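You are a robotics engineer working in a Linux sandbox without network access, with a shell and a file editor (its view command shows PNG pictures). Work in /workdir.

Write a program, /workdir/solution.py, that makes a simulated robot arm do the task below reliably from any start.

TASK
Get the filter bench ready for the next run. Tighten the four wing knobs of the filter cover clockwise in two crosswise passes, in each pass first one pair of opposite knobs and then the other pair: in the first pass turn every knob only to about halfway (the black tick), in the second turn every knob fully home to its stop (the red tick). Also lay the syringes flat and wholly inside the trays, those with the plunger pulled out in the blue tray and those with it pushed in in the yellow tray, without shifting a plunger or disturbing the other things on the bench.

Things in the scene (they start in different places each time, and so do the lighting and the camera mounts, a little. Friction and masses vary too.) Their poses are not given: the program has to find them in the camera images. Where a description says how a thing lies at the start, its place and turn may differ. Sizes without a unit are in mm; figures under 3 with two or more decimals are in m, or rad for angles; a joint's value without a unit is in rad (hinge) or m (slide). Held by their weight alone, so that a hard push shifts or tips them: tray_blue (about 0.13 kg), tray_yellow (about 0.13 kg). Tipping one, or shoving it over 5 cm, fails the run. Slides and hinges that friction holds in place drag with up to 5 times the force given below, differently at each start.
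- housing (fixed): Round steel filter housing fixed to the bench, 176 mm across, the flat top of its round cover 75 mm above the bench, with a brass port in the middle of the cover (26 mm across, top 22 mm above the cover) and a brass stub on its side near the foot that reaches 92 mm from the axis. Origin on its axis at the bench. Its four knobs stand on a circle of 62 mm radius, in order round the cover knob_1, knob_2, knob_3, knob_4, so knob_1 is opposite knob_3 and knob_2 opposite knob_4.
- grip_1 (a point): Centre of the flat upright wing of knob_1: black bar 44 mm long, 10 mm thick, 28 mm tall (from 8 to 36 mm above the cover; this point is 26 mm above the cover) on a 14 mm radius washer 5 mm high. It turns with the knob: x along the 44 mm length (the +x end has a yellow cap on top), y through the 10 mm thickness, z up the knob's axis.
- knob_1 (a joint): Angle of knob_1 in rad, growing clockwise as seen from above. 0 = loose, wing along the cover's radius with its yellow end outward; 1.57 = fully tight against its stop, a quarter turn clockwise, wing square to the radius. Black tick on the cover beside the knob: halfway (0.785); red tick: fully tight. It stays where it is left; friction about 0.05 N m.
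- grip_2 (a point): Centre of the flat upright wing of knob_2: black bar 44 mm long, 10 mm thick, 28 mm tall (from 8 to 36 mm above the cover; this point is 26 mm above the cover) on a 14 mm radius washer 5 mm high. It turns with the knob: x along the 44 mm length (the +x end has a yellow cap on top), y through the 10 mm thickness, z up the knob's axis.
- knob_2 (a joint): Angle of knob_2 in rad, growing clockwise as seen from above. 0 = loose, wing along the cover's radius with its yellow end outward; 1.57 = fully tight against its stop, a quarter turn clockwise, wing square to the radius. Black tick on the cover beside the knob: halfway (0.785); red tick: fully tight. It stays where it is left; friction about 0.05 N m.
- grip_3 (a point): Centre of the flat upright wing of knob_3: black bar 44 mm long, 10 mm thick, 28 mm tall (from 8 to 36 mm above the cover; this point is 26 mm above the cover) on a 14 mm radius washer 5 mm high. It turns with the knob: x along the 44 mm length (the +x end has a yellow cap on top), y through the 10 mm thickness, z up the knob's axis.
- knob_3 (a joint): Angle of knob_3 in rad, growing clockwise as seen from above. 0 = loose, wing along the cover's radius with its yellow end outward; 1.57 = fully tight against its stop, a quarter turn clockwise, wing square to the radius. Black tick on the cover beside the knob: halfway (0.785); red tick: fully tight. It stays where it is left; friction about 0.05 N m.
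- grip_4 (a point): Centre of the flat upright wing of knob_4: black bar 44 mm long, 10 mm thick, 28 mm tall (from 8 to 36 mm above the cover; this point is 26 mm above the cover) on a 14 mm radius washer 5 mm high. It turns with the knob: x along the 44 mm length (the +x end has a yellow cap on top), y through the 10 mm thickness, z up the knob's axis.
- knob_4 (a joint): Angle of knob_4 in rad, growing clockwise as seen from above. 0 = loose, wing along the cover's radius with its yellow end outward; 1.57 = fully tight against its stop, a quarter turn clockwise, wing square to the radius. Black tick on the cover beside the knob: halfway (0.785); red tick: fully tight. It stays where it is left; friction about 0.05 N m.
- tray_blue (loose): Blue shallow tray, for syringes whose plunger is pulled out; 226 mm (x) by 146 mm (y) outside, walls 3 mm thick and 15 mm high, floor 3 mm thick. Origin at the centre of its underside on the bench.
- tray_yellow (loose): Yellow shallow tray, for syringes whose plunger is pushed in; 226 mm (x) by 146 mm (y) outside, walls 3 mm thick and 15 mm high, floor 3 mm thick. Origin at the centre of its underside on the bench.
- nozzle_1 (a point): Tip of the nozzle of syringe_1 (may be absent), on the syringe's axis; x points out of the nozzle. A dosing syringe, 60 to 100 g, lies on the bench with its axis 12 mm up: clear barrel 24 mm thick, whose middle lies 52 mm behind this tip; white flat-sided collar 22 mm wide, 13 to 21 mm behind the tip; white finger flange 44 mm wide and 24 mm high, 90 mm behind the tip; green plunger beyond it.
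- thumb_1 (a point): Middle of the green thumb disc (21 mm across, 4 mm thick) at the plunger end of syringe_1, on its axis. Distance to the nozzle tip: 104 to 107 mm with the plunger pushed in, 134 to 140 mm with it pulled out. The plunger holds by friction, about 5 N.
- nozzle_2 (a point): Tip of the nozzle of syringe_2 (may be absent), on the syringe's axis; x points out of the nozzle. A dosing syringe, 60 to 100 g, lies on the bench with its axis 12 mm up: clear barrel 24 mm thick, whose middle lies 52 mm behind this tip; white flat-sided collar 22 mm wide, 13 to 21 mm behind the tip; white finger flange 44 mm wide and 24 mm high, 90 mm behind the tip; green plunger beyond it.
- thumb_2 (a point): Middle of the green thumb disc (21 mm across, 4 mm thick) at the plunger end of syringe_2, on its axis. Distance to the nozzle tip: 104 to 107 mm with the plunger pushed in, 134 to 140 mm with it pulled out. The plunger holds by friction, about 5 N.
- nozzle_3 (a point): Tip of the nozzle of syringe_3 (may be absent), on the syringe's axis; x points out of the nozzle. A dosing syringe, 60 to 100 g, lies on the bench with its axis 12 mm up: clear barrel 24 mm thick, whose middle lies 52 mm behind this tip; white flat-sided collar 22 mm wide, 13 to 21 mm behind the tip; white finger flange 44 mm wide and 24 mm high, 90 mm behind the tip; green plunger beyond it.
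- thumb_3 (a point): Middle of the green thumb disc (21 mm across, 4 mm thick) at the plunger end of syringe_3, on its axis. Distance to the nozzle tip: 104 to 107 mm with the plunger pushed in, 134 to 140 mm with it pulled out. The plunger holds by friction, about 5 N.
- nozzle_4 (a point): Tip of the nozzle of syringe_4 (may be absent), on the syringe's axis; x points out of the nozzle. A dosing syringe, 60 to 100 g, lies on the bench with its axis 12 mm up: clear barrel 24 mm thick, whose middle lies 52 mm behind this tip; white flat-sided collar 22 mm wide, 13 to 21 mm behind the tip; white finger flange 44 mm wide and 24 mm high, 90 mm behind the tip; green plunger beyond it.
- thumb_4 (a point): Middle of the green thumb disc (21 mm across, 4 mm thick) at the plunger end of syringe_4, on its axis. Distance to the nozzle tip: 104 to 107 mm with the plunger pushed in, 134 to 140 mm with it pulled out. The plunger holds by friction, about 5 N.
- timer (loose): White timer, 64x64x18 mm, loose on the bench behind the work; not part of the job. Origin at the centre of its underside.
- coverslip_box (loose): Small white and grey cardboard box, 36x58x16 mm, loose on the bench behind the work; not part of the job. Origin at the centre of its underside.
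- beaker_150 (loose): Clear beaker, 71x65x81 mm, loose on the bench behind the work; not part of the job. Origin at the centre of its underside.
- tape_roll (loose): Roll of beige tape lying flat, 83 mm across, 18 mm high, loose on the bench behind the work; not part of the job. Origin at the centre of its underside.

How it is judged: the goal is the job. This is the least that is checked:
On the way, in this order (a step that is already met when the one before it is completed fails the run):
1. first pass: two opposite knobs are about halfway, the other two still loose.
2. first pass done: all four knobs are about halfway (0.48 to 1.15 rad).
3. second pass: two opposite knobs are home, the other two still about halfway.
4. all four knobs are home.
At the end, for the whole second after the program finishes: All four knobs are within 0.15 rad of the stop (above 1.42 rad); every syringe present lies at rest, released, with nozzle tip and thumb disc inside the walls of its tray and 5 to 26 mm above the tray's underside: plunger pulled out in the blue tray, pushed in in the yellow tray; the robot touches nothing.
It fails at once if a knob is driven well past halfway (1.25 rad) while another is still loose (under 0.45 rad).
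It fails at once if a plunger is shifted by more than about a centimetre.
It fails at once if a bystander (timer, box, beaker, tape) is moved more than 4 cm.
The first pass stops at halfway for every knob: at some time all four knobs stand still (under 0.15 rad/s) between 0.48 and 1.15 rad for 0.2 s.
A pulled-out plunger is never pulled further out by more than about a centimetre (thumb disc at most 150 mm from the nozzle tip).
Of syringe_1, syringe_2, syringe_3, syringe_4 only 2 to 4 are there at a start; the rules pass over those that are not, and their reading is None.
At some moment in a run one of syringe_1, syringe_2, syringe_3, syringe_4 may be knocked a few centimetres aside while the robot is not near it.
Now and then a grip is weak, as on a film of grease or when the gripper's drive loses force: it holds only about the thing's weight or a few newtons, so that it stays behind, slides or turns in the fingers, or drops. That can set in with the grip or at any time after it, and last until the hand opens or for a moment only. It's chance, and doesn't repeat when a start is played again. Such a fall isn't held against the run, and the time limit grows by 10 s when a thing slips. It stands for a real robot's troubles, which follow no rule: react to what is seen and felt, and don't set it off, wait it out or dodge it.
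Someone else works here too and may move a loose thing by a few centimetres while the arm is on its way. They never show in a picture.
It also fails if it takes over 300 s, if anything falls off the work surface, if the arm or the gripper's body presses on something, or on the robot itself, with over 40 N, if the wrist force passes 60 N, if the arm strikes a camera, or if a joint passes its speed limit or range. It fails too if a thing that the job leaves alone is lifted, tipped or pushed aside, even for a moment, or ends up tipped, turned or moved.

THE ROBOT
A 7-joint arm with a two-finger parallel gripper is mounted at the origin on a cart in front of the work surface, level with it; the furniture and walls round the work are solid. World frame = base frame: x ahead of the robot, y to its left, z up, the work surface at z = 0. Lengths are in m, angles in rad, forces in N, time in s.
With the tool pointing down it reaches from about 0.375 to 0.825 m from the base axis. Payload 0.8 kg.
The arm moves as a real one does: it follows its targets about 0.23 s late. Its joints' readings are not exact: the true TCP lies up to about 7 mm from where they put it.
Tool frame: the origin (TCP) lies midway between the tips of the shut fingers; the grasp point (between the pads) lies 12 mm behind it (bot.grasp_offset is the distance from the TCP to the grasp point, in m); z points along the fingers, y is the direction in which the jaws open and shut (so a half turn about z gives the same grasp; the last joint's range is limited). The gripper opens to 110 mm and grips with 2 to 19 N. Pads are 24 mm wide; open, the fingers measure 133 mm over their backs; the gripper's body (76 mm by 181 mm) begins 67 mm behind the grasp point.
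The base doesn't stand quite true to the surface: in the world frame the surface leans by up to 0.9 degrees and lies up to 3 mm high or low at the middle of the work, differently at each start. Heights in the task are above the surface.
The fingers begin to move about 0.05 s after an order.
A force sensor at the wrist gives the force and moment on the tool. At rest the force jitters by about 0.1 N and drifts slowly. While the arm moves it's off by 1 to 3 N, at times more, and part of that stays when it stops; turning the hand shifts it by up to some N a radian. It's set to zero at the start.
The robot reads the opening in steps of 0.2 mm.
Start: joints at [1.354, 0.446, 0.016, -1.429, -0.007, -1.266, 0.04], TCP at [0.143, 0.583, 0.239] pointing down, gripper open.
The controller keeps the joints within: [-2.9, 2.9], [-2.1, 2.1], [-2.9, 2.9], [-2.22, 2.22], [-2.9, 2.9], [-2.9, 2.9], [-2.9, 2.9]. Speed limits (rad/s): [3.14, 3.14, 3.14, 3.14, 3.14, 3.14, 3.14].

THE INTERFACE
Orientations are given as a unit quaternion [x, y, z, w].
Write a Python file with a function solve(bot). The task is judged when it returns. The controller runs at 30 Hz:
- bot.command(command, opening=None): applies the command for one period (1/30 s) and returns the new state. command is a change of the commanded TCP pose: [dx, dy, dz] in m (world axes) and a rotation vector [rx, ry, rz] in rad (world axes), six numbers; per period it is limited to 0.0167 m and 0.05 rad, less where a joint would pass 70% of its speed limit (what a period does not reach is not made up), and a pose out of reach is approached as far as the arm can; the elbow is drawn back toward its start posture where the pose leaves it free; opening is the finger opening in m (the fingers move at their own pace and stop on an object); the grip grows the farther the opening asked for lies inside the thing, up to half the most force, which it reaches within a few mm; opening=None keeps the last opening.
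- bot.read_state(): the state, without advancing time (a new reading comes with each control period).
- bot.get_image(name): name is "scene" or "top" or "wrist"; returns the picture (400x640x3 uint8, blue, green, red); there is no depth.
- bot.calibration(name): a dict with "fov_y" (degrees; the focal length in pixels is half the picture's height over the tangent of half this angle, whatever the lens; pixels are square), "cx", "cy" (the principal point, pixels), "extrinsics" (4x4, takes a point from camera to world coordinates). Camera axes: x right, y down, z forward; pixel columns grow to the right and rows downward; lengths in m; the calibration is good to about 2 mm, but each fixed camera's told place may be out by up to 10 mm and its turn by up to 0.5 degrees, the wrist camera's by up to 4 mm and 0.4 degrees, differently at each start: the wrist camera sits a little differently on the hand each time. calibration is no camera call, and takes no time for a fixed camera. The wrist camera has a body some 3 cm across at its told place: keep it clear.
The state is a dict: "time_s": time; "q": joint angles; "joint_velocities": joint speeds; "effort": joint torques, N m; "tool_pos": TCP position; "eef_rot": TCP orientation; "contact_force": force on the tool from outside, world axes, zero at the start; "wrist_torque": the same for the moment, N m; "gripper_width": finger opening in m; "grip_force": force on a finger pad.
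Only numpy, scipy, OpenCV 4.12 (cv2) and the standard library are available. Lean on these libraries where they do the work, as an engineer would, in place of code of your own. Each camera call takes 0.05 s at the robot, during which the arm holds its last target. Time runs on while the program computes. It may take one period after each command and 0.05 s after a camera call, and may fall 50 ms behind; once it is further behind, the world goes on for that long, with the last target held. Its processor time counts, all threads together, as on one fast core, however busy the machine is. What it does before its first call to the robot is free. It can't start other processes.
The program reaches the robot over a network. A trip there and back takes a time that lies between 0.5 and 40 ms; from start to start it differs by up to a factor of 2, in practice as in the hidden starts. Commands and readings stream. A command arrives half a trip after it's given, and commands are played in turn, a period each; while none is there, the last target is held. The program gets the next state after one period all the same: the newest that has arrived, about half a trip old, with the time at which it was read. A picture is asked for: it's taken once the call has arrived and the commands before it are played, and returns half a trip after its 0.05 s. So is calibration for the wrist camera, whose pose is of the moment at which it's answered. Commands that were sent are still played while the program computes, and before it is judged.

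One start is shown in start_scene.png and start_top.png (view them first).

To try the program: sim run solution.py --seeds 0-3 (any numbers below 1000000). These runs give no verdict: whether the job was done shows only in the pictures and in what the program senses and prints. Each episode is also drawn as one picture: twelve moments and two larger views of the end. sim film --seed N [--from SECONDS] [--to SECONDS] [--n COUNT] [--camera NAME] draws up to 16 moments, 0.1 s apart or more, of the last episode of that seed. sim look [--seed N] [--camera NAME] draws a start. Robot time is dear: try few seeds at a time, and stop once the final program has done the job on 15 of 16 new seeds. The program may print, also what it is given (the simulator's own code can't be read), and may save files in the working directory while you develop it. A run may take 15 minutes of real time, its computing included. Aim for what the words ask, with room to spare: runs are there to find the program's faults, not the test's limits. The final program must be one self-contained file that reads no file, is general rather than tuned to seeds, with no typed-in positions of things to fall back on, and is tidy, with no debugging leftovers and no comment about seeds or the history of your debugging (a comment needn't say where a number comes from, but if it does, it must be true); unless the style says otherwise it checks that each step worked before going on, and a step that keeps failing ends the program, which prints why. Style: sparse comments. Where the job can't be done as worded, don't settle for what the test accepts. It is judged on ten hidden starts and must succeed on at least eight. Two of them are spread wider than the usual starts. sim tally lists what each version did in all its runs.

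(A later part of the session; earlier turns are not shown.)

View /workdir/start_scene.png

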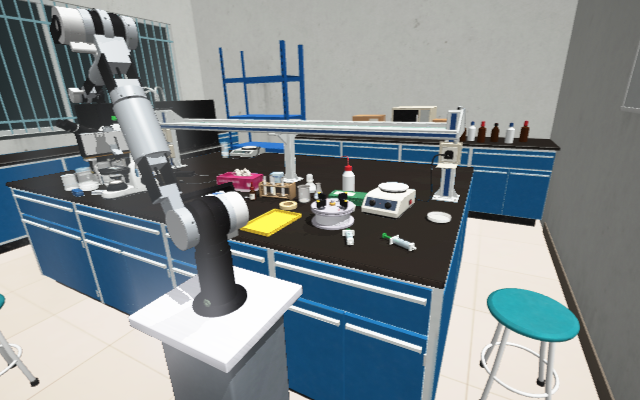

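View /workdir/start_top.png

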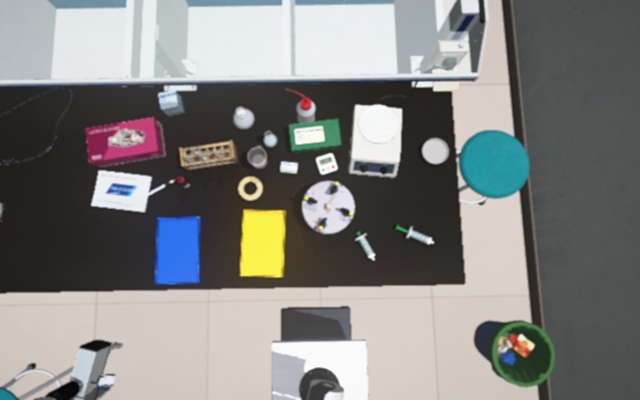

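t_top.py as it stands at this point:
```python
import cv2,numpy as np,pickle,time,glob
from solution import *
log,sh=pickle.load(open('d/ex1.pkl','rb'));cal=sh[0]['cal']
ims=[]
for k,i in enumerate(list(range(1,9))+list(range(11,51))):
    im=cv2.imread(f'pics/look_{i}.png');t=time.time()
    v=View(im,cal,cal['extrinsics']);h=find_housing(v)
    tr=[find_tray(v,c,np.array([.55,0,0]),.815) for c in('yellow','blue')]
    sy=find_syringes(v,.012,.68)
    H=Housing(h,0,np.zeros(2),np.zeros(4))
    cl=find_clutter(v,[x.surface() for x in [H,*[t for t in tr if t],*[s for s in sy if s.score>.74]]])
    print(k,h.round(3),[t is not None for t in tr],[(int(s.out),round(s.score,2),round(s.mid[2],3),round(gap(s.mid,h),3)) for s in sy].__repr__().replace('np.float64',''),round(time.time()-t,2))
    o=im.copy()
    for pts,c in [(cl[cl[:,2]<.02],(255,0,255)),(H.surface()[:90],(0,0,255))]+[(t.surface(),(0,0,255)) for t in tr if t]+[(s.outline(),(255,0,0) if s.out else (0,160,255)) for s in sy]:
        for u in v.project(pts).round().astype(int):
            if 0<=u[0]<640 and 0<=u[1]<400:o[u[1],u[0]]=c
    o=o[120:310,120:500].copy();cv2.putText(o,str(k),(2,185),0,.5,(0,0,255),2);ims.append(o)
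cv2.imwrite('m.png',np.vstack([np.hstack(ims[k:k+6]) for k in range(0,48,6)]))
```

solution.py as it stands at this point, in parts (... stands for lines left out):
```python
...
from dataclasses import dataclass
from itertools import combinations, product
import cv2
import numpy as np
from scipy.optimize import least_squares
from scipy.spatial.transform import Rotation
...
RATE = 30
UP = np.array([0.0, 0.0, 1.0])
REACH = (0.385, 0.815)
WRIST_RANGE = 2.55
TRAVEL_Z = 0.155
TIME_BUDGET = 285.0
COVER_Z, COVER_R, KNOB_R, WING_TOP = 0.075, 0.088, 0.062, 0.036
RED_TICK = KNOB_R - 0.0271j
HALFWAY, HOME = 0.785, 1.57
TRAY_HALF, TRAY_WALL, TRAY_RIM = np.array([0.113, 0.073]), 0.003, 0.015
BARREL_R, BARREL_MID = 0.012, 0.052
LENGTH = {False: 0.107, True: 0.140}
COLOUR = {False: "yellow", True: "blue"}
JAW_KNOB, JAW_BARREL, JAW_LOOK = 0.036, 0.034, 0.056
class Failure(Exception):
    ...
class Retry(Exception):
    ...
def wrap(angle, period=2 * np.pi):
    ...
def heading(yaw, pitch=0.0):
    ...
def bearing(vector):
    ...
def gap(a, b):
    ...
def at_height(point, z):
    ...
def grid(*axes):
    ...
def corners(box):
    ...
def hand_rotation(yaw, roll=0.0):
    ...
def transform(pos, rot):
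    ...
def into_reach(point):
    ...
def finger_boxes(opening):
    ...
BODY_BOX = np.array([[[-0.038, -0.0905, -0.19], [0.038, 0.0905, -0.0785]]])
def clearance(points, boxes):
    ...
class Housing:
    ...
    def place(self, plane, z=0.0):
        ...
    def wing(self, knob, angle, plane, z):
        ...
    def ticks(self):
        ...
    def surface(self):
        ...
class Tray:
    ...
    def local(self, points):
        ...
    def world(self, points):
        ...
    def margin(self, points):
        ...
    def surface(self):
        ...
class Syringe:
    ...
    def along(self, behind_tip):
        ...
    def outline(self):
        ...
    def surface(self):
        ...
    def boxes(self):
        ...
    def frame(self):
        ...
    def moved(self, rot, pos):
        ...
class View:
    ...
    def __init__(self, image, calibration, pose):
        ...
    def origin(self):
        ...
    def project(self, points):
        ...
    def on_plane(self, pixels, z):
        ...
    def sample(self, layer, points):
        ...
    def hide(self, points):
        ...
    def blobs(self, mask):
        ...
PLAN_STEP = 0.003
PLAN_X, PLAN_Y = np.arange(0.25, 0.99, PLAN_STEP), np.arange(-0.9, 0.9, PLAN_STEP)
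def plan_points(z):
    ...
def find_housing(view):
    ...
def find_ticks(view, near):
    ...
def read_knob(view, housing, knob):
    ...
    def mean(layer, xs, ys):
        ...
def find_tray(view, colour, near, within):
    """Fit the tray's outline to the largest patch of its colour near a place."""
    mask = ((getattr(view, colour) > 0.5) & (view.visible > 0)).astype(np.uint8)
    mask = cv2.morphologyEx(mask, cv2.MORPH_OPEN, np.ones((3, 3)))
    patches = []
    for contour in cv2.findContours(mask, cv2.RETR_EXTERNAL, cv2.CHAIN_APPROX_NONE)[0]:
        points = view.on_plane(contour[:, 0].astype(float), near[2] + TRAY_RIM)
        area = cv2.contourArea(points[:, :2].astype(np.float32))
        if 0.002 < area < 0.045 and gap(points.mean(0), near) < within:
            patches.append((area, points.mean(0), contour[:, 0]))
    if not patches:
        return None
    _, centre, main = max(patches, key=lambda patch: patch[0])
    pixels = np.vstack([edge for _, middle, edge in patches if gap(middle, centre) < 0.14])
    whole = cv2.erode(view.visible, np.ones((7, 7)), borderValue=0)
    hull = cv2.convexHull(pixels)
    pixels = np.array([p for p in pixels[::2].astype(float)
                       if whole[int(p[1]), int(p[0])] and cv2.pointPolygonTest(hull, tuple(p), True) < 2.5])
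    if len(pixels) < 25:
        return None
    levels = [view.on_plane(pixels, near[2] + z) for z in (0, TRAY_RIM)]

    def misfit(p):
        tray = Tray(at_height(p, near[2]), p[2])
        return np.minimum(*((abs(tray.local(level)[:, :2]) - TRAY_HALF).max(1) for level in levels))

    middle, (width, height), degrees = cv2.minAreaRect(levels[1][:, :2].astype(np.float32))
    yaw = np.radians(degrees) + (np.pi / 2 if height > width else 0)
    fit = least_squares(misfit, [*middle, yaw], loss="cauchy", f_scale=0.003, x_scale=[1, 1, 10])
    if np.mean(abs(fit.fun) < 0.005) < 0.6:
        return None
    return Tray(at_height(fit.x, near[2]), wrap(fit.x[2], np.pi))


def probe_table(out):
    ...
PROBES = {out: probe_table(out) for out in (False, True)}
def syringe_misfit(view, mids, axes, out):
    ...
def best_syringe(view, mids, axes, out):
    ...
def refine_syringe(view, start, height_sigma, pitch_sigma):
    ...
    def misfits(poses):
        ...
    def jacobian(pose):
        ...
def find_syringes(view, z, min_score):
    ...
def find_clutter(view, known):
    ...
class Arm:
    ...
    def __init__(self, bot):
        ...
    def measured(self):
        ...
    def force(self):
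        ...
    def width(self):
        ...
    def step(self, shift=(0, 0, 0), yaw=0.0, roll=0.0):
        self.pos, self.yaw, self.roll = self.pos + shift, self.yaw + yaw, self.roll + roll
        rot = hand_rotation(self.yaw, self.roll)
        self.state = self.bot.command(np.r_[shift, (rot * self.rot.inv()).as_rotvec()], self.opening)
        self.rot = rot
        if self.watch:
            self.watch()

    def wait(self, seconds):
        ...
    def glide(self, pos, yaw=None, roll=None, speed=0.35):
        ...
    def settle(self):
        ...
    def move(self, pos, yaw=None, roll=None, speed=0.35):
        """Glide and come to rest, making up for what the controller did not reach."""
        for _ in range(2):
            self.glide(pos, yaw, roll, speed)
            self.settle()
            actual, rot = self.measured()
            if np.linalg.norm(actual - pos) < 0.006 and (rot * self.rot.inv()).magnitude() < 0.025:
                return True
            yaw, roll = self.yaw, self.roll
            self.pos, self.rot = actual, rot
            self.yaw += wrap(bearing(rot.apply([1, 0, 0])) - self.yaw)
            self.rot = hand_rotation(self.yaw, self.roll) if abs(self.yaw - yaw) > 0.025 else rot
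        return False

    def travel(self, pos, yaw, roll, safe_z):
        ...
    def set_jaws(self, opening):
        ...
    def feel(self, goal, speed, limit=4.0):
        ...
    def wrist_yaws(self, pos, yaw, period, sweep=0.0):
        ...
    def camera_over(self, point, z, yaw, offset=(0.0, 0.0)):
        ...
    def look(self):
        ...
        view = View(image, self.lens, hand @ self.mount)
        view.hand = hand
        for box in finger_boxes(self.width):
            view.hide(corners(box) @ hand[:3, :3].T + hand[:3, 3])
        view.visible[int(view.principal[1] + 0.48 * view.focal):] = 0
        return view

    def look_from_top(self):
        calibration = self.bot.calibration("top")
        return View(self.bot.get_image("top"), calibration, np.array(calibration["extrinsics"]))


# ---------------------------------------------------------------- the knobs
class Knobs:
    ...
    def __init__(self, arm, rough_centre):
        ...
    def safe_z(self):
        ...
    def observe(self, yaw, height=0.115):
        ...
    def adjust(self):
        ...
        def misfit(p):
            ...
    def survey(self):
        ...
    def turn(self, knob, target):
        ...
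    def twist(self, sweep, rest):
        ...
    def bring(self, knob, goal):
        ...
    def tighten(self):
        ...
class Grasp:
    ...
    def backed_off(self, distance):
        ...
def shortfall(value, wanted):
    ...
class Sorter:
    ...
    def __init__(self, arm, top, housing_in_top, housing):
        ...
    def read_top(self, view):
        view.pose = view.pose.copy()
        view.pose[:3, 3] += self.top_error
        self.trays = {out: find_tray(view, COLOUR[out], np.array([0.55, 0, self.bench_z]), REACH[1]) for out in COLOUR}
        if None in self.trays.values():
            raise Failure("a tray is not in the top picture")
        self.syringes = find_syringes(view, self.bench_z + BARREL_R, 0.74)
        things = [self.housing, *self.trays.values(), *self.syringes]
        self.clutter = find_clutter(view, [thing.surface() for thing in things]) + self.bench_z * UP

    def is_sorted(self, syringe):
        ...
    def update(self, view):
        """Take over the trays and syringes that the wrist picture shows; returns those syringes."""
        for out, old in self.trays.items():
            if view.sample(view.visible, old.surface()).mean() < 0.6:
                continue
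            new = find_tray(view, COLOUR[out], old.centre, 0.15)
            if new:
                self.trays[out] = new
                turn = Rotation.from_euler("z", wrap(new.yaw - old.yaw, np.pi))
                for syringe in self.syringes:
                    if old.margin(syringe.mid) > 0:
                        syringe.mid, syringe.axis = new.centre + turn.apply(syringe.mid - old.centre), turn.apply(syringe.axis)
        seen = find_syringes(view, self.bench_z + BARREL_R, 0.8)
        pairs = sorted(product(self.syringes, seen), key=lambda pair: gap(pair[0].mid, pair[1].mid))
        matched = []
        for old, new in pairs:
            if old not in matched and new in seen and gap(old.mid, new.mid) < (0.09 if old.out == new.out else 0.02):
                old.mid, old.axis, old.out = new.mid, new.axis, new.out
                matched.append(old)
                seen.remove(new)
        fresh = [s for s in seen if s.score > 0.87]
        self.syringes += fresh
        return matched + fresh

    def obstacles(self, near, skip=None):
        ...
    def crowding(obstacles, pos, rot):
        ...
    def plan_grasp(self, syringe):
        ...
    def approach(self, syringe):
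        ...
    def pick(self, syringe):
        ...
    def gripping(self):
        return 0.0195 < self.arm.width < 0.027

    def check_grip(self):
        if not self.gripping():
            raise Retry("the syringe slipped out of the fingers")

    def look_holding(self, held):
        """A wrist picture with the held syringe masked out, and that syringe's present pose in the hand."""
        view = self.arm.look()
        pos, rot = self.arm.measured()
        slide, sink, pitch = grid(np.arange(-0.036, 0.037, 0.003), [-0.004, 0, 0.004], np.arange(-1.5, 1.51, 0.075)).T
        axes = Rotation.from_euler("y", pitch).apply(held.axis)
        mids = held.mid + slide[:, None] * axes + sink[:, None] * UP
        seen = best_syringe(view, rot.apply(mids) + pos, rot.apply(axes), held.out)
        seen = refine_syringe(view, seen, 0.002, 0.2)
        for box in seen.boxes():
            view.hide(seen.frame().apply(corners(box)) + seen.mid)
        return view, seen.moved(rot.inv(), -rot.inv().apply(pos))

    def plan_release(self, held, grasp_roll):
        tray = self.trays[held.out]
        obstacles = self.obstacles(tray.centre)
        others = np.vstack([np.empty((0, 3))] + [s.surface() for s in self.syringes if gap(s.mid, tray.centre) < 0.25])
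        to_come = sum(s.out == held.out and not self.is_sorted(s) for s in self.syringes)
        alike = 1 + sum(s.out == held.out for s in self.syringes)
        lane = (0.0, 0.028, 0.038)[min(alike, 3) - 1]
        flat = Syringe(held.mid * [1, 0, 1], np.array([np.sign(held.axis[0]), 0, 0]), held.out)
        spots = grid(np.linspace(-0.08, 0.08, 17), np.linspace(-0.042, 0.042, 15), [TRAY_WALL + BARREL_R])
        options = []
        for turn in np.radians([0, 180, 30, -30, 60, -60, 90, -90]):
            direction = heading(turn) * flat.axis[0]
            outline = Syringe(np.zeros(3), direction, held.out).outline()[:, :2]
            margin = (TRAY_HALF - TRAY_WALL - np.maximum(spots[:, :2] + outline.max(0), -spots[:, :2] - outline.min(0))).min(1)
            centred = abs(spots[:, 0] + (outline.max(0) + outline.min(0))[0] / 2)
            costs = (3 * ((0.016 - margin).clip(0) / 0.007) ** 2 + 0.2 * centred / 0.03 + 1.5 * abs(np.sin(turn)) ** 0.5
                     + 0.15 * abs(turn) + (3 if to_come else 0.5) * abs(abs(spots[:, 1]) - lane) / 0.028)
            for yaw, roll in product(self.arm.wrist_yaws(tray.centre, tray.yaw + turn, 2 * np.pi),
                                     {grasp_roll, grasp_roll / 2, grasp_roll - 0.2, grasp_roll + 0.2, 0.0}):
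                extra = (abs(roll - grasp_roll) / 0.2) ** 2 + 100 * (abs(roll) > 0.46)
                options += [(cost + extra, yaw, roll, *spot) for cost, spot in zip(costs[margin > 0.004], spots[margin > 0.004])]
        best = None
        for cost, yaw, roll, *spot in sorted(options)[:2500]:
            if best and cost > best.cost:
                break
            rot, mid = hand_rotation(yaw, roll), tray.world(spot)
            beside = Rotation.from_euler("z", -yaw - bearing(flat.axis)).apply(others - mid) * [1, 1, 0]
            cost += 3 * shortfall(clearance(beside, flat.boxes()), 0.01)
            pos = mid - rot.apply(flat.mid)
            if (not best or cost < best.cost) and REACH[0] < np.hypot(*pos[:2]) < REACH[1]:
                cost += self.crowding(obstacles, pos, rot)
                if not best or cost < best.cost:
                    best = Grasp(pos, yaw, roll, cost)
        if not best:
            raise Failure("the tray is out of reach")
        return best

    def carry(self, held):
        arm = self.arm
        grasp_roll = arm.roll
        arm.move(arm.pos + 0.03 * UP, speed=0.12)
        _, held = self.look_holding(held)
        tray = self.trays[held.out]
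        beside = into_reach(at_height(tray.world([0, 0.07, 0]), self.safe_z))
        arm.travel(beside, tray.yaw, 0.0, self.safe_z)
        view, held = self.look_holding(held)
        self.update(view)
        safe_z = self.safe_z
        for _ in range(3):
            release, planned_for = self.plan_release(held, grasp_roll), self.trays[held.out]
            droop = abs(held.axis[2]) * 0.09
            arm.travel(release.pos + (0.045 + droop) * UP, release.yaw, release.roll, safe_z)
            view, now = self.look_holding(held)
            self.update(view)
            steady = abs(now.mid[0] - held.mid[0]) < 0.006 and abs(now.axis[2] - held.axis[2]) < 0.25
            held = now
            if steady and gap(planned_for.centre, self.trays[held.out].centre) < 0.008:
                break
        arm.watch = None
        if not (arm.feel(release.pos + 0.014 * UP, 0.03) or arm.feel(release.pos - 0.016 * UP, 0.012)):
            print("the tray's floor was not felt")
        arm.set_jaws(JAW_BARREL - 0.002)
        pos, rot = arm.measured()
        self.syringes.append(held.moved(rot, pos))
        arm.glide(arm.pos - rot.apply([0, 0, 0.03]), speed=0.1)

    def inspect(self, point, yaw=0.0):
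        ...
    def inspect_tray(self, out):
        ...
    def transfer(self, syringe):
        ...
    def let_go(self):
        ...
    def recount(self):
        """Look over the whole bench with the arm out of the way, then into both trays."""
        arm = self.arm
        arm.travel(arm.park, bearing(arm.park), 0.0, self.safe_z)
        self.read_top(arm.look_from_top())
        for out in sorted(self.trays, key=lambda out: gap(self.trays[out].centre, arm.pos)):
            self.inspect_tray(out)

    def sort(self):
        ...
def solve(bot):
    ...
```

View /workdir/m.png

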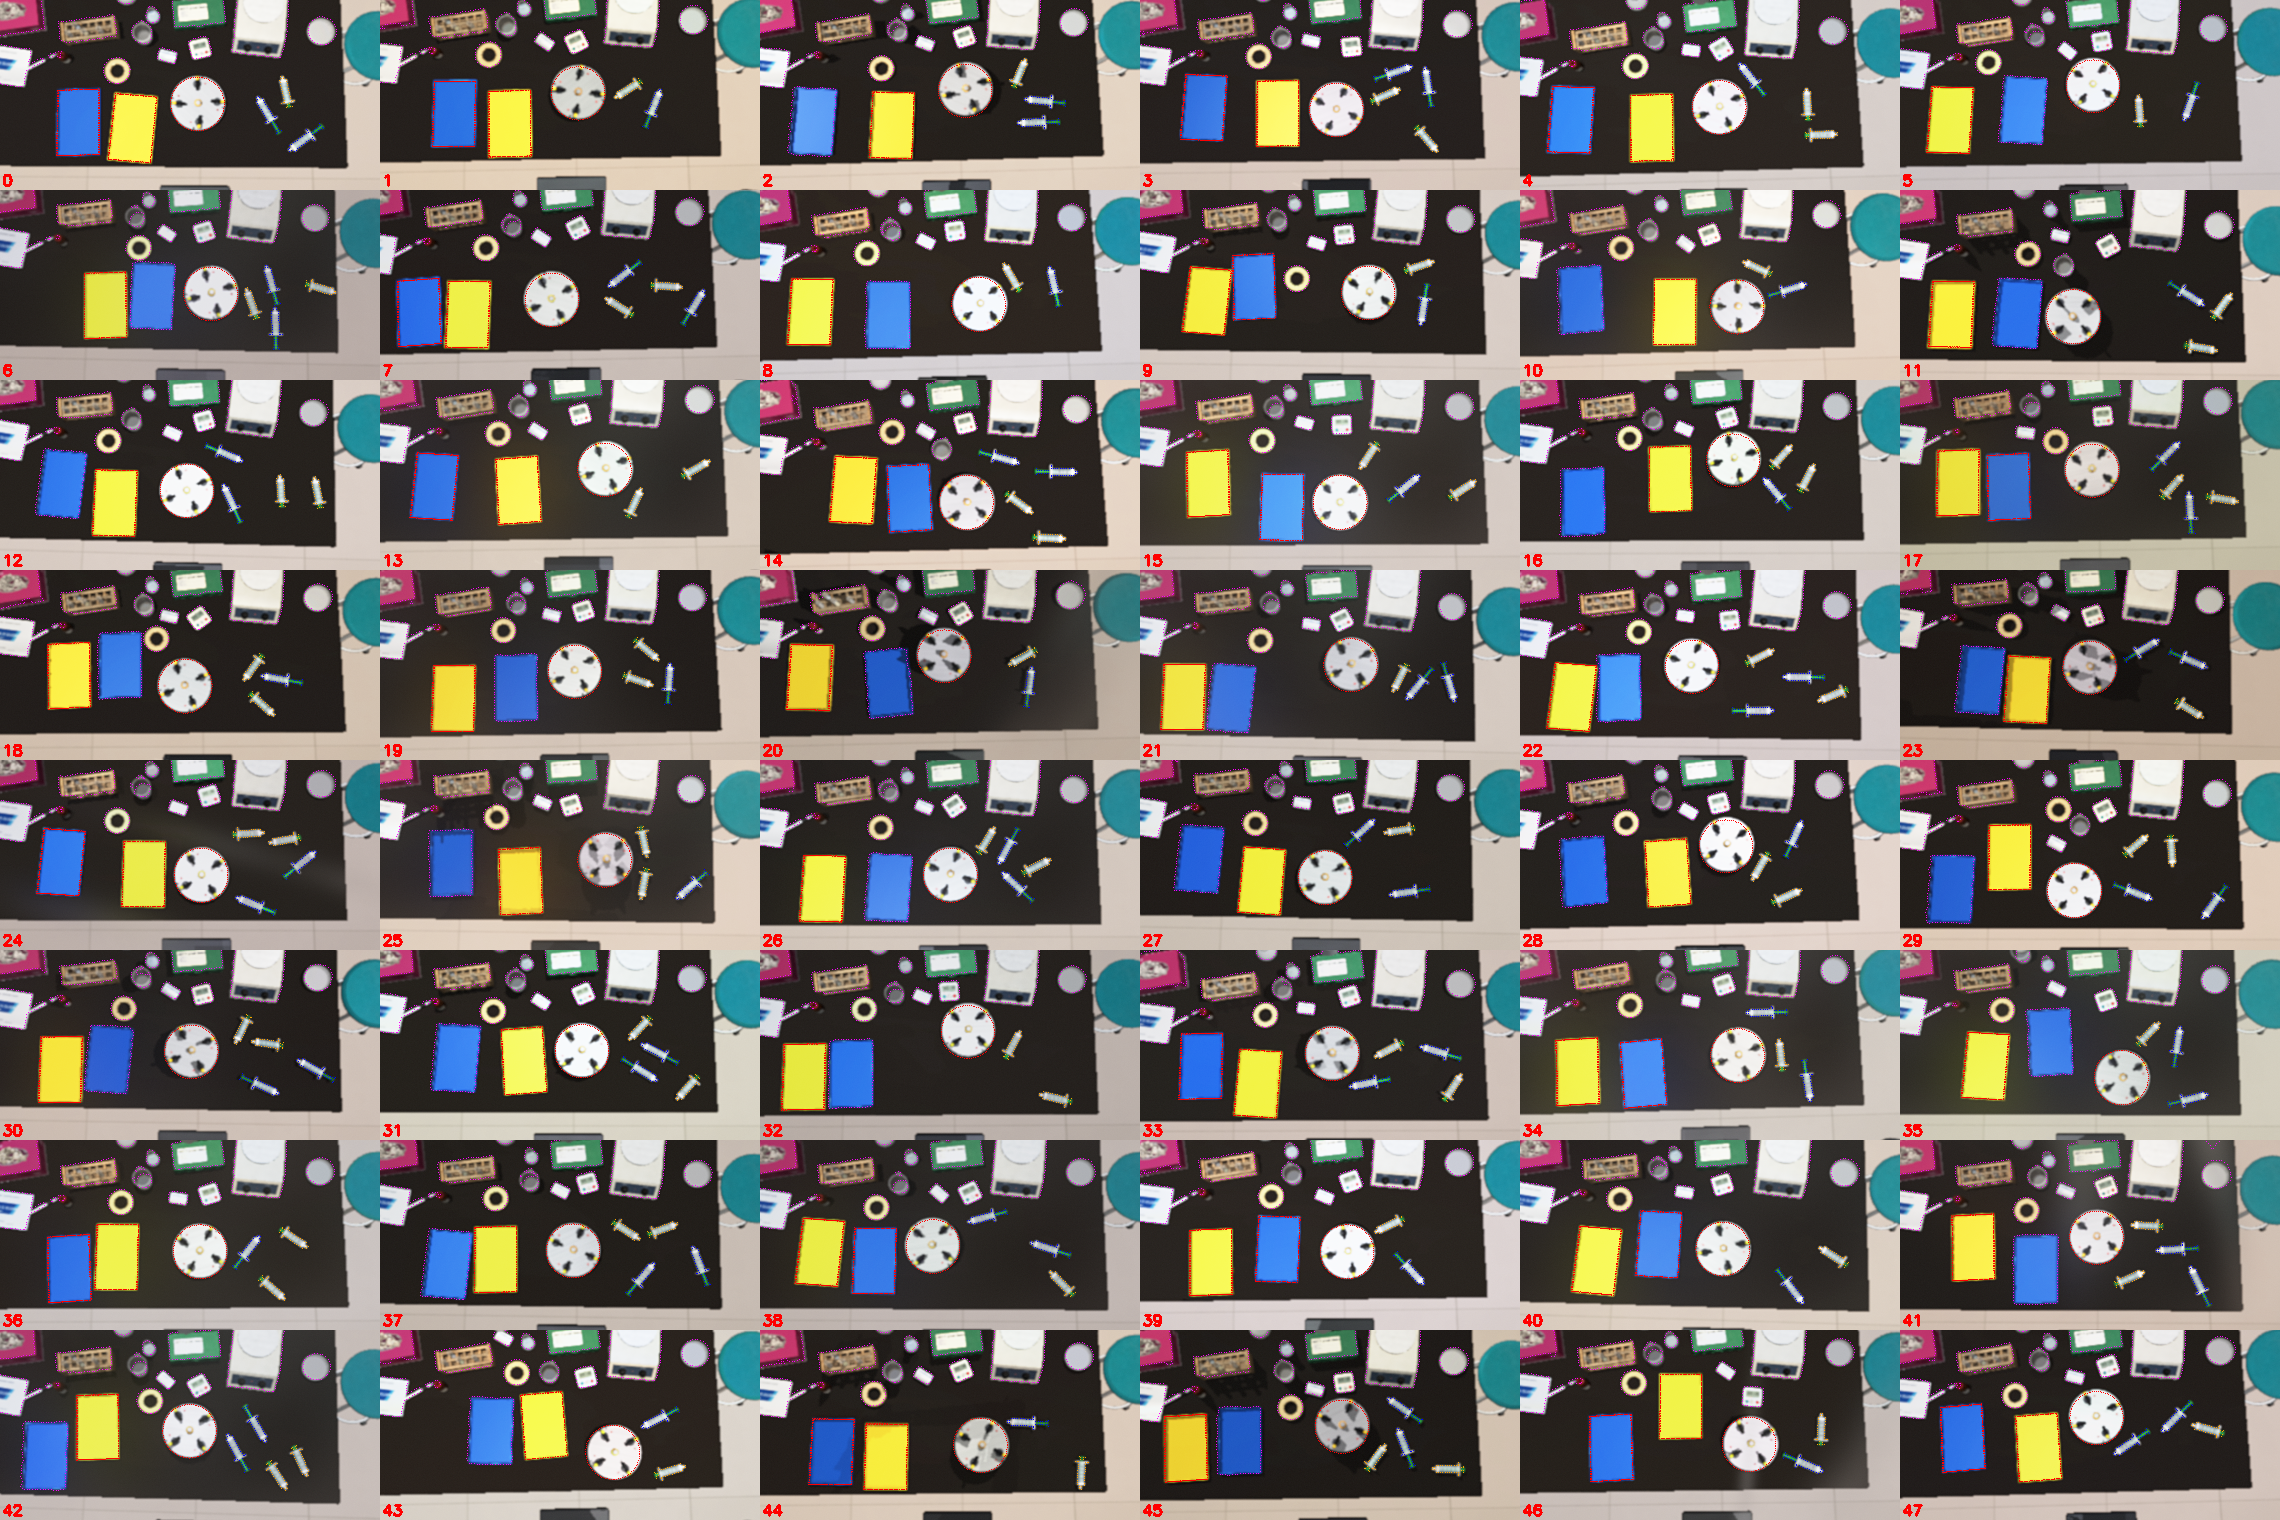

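```bash
cd /workdir; python3 - <<'E'
s=open('solution.py').read()
def rep(a,b):
    global s
    assert s.count(a)==1,a
    s=s.replace(a,b)
rep('''        return np.minimum(*((abs(tray.local(level)[:, :2]) - TRAY_HALF).max(1) for level in levels))
''','''        outside = np.minimum(*((abs(tray.local(level)[:, :2]) - TRAY_HALF).max(1) for level in levels))
        return np.r_[outside - p[3] * pixel, 0.002 * p[3]]
''')
rep('''    levels = [view.on_plane(pixels, near[2] + z) for z in (0, TRAY_RIM)]

    def misfit(p):
''','''    levels = [view.on_plane(pixels, near[2] + z) for z in (0, TRAY_RIM)]
    pixel = (view.origin[2] - near[2]) / view.focal

    def misfit(p):
        """p: x, y, yaw, and the pixels by which blur widens the patch."""
''')
rep('[*middle, yaw], loss="cauchy", f_scale=0.003, x_scale=[1, 1, 10])','[*middle, yaw, 0.5], loss="cauchy", f_scale=0.003, x_scale=[1, 1, 10, 500])')
rep('''        rot = hand_rotation(self.yaw, self.roll)
        self.state = self.bot.command(np.r_[shift, (rot * self.rot.inv()).as_rotvec()], self.opening)
        self.rot = rot
''','''        turn = (hand_rotation(self.yaw, self.roll) * self.rot.inv()).as_rotvec()
        turn *= 0.048 / max(0.048, np.linalg.norm(turn))
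        self.state = self.bot.command(np.r_[shift, turn], self.opening)
        self.rot = Rotation.from_rotvec(turn) * self.rot
''')
rep('''            yaw, roll = self.yaw, self.roll
            self.pos, self.rot = actual, rot
            self.yaw += wrap(bearing(rot.apply([1, 0, 0])) - self.yaw)
            self.rot = hand_rotation(self.yaw, self.roll) if abs(self.yaw - yaw) > 0.025 else rot
''','''            self.pos, self.rot = actual, rot
''')
rep('BARREL_R, 0.74)','BARREL_R, 0.84)')
rep('BARREL_R, 0.8)','BARREL_R, 0.82)')
open('solution.py','w').write(s)
E
python3 t_top.py | grep -c False
cat > hook.py <<'E'

import pickle, os, builtins, traceback
_solve=solve
def solve(bot):
    np.set_printoptions(precision=4,suppress=True,linewidth=170,legacy='1.25')
    rec=dict(views=[],log=[],ev=[]);G=globals();box={}
    def pr(*a):
        t=box['arm'].state['time_s'] if box else 0
        builtins.print('%.1f'%t,*a);rec['ev'].append((t,' '.join(map(str,a))))
    G['print']=pr
    def wrapm(cls,name,after):
        f=getattr(cls,name)
        def g(self,*a,**k):
            r=f(self,*a,**k);after(self,r,*a);return r
        setattr(cls,name,g)
    wrapm(Arm,'__init__',lambda s,r,*a:box.update(arm=s))
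    wrapm(Arm,'step',lambda s,r,*a:rec['log'].append(np.r_[s.state['time_s'],s.pos,s.yaw,s.roll,s.state['tool_pos'],s.force,s.state['wrist_torque'],s.width,s.state['grip_force'],s.state['q']]))
    def keep(s,v,*a):
        rec['views'].append(dict(t=s.state['time_s'],im=v.image,pose=v.pose.copy(),vis=v.visible>0,hand=getattr(v,'hand',None),f=v.focal,c=v.principal,who=[x.name for x in traceback.extract_stack()][-4:-2]))
    wrapm(Arm,'look',keep);wrapm(Arm,'look_from_top',keep)
    def kn(s,r,*a): rec['views'][-1].update(H=dict(vars(s.housing)),pose=s.sightings[-1][0].pose.copy());rec['views'][-1]['H']['centre']=s.housing.centre.copy()
    wrapm(Knobs,'observe',kn)
    wrapm(Knobs,'survey',lambda s,r:pr('cal',s.correction,s.housing.centre,s.housing.angles))
    wrapm(Knobs,'tighten',lambda s,r:pr('cal',s.correction,s.housing.centre,s.housing.angles))
    def up(s,r,*a): rec['views'][-1].update(S=[dict(vars(x)) for x in s.syringes],T=[dict(vars(x)) for x in s.trays.values()],bz=s.bench_z,seen=[x in r for x in s.syringes] if r is not None else None)
    wrapm(Sorter,'update',up)
    wrapm(Sorter,'read_top',lambda s,r,*a:pr('top',[(int(x.out),round(x.score,2),x.mid[:2].round(3).tolist()) for x in s.syringes]))
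    def lh(s,r,*a):
        rec['views'][-1].update(held=dict(vars(r[1])),vis=r[0].visible>0)
        if VERB or r[1].score<.85 or abs(r[1].axis[2])>.2: pr('  held',(r[1].mid*1e3).round(1),r[1].axis.round(2),round(r[1].score,2))
    wrapm(Sorter,'look_holding',lh)
    wrapm(Sorter,'approach',lambda s,r,y:(box.update(g=r),pr('grasp',int(y.out),r.pos,'yaw %.2f roll %.2f cost %.1f'%(r.yaw,r.roll,r.cost))))
    wrapm(Sorter,'pick',lambda s,r,y:VERB and pr('  picked dz %.4f w %.4f'%(s.arm.pos[2]-box['g'].pos[2],s.arm.width)))
    wrapm(Sorter,'plan_release',lambda s,r,*a:(VERB or r.cost>6) and pr('  release',r.pos,'yaw %.2f roll %.2f cost %.1f'%(r.yaw,r.roll,r.cost)))
    if 'EXTRA' in G: EXTRA(wrapm,pr,rec,box)
    try: _solve(bot)
    except Exception: builtins.print(traceback.format_exc())
    key='%d'%(abs(bot.calibration('top')['cx'])*1e6%1e6)
    builtins.print('rec',key)
    pickle.dump(rec,open(f'd/r{key}.pkl','wb'))
E
cat > go.sh <<'E'
#!/bin/bash
cd /workdir; (cat solution.py; echo "VERB=${V:-0}"; [ -n "$X" ] && cat $X; cat hook.py) > dev.py; sim run dev.py --seeds $1
E
chmod +x go.sh
cat > show.py <<'E'
import sys,pickle,cv2,numpy as np
from solution import *
def mk(d):
    v=View(d['im'],dict(fov_y=np.degrees(2*np.arctan(200/d['f'])),cx=d['c'][0],cy=d['c'][1]),d['pose']);v.visible=d['vis'].astype(np.float32);v.hand=d['hand'];return v
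if __name__=='__main__':
    r=pickle.load(open(f'd/r{sys.argv[1]}.pkl','rb'));t0,t1=map(float,sys.argv[2:4]);ims=[]
    for d in r['views']:
        if not t0<=d['t']<=t1: continue
        v=mk(d);o=d['im'].copy();o[~d['vis']]=(o[~d['vis']]*.75).astype(np.uint8)
        def dots(p,c):
            for u in v.project(p).round().clip(-99,999).astype(int): cv2.circle(o,tuple(map(int,u)),1,c,-1)
        if 'H' in d:
            H=Housing(**d['H']);dots(H.ticks(),(0,255,0))
            for k in range(4): dots(H.wing(k,H.angles[k],grid(np.linspace(-.022,.022,5),[-.005,.005])@[1,1j],.036),(255,0,255))
        for s in d.get('S',[]): dots(Syringe(**s).outline(),(255,0,255) if s['out'] else (0,0,255))
        for t in d.get('T',[]): dots(Tray(**t).surface()[1::4],(0,128,255))
        if 'held' in d: dots(Syringe(**d['held']).outline()@d['hand'][:3,:3].T+d['hand'][:3,3],(0,255,255))
        cv2.putText(o,'%.1f %s'%(d['t'],d['who']),(4,394),0,.5,(255,255,255),1);ims.append(o)
    ims=ims[:20];n=4 if len(ims)>9 else 3
    ims+=[np.zeros_like(ims[0])]*(-len(ims)%n)
    cv2.imwrite('m.png',np.vstack([np.hstack(ims[k:k+n]) for k in range(0,len(ims),n)]))
E
V=1 ./go.sh 0
```

```text
28
seed 0: ran (156.65 s, 0.7 s of it while the program computed)
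  peaks (forces smoothed over 0.04 s; joint_speed as a share of its limit): {'wrist_N': 11.94, 'joint_speed': 0.43}; upsets: ['syringe_1 knocked at 52.8 s']
  printed:
    10.5 cal [-0.0012 -0.0024 -0.0006  0.0043 -0.0003 -0.0003] [0.5451 0.0047 0.0813] [0.1288 0.1958 0.1481 0.1209]
    18.4 knob 0: 0.79 rad, wanted 0.79
    25.7 knob 2: 0.79 rad, wanted 0.79
    34.7 knob 1: 0.77 rad, wanted 0.79
    42.2 knob 3: 0.84 rad, wanted 0.79
    51.8 knob 0: 1.62 rad, wanted 1.57
    59.6 knob 2: 1.62 rad, wanted 1.57
    68.4 knob 1: 1.61 rad, wanted 1.57
    76.9 knob 3: 1.62 rad, wanted 1.57
    76.9 cal [-0.0016 -0.0026 -0.0007  0.0036  0.0011  0.0005] [0.5452 0.0047 0.0816] [1.6503 1.6019 1.6015 1.6164]
    76.9 top [(1, 0.96, [0.416, -0.347]), (1, 0.96, [0.524, -0.227]), (0, 0.96, [0.589, -0.298])]
    82.8 grasp 1 [ 0.3789 -0.3465  0.0066] yaw -0.85 roll -0.00 cost 0.0
    86.8   picked dz -0.0019 w 0.0237
    87.7   held [  0.3   0.  -10.3] [-1.   -0.    0.06] 0.92
    93.5   held [  0.5  -0.  -10.2] [-1.   -0.    0.05] 0.92
    93.5   release [0.4594 0.3807 0.0113] yaw 0.04 roll -0.00 cost 0.2
    96.3   held [  0.5  -0.  -10.2] [-1.   -0.    0.05] 0.92
    106.1 grasp 1 [ 0.5298 -0.2268  0.0066] yaw 0.53 roll -0.00 cost 0.0
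    110.2   picked dz -0.0007 w 0.0239
    111.1   held [ -2.7   0.4 -12.2] [ 1.   -0.01 -0.  ] 0.83
    115.4   held [-2.7  0.4 -8.3] [ 1.   -0.01 -0.08] 0.84
    115.4   release [0.4994 0.4451 0.0133] yaw 0.03 roll -0.00 cost 0.0
    117.2   held [ -2.8   0.1 -12.3] [ 1.   -0.01 -0.02] 0.84
    128.3 grasp 0 [ 0.5953 -0.2975  0.0066] yaw 0.18 roll -0.00 cost 0.0
    132.2   picked dz -0.0006 w 0.0239
    133.1   held [ -2.6   0.3 -11.9] [ 1.   -0.03 -0.  ] 0.83
    137.9   held [ -0.8  -0.2 -14.8] [ 1.   -0.02  0.01] 0.84
    137.9   release [0.463  0.2258 0.0068] yaw -0.07 roll -0.00 cost 0.0
    140.0   held [ -3.7  -0.4 -10.7] [ 1.   -0.04 -0.06] 0.84
    148.3 top [(0, 0.94, [0.463, 0.231]), (1, 0.91, [0.462, 0.388]), (1, 0.89, [0.5, 0.448])]
    153.9 done: four knobs home, 3 syringes in their trays
    rec 99999
seed 0 drawn, picture: /workdir/pics/film_3_0.png
1 run
```

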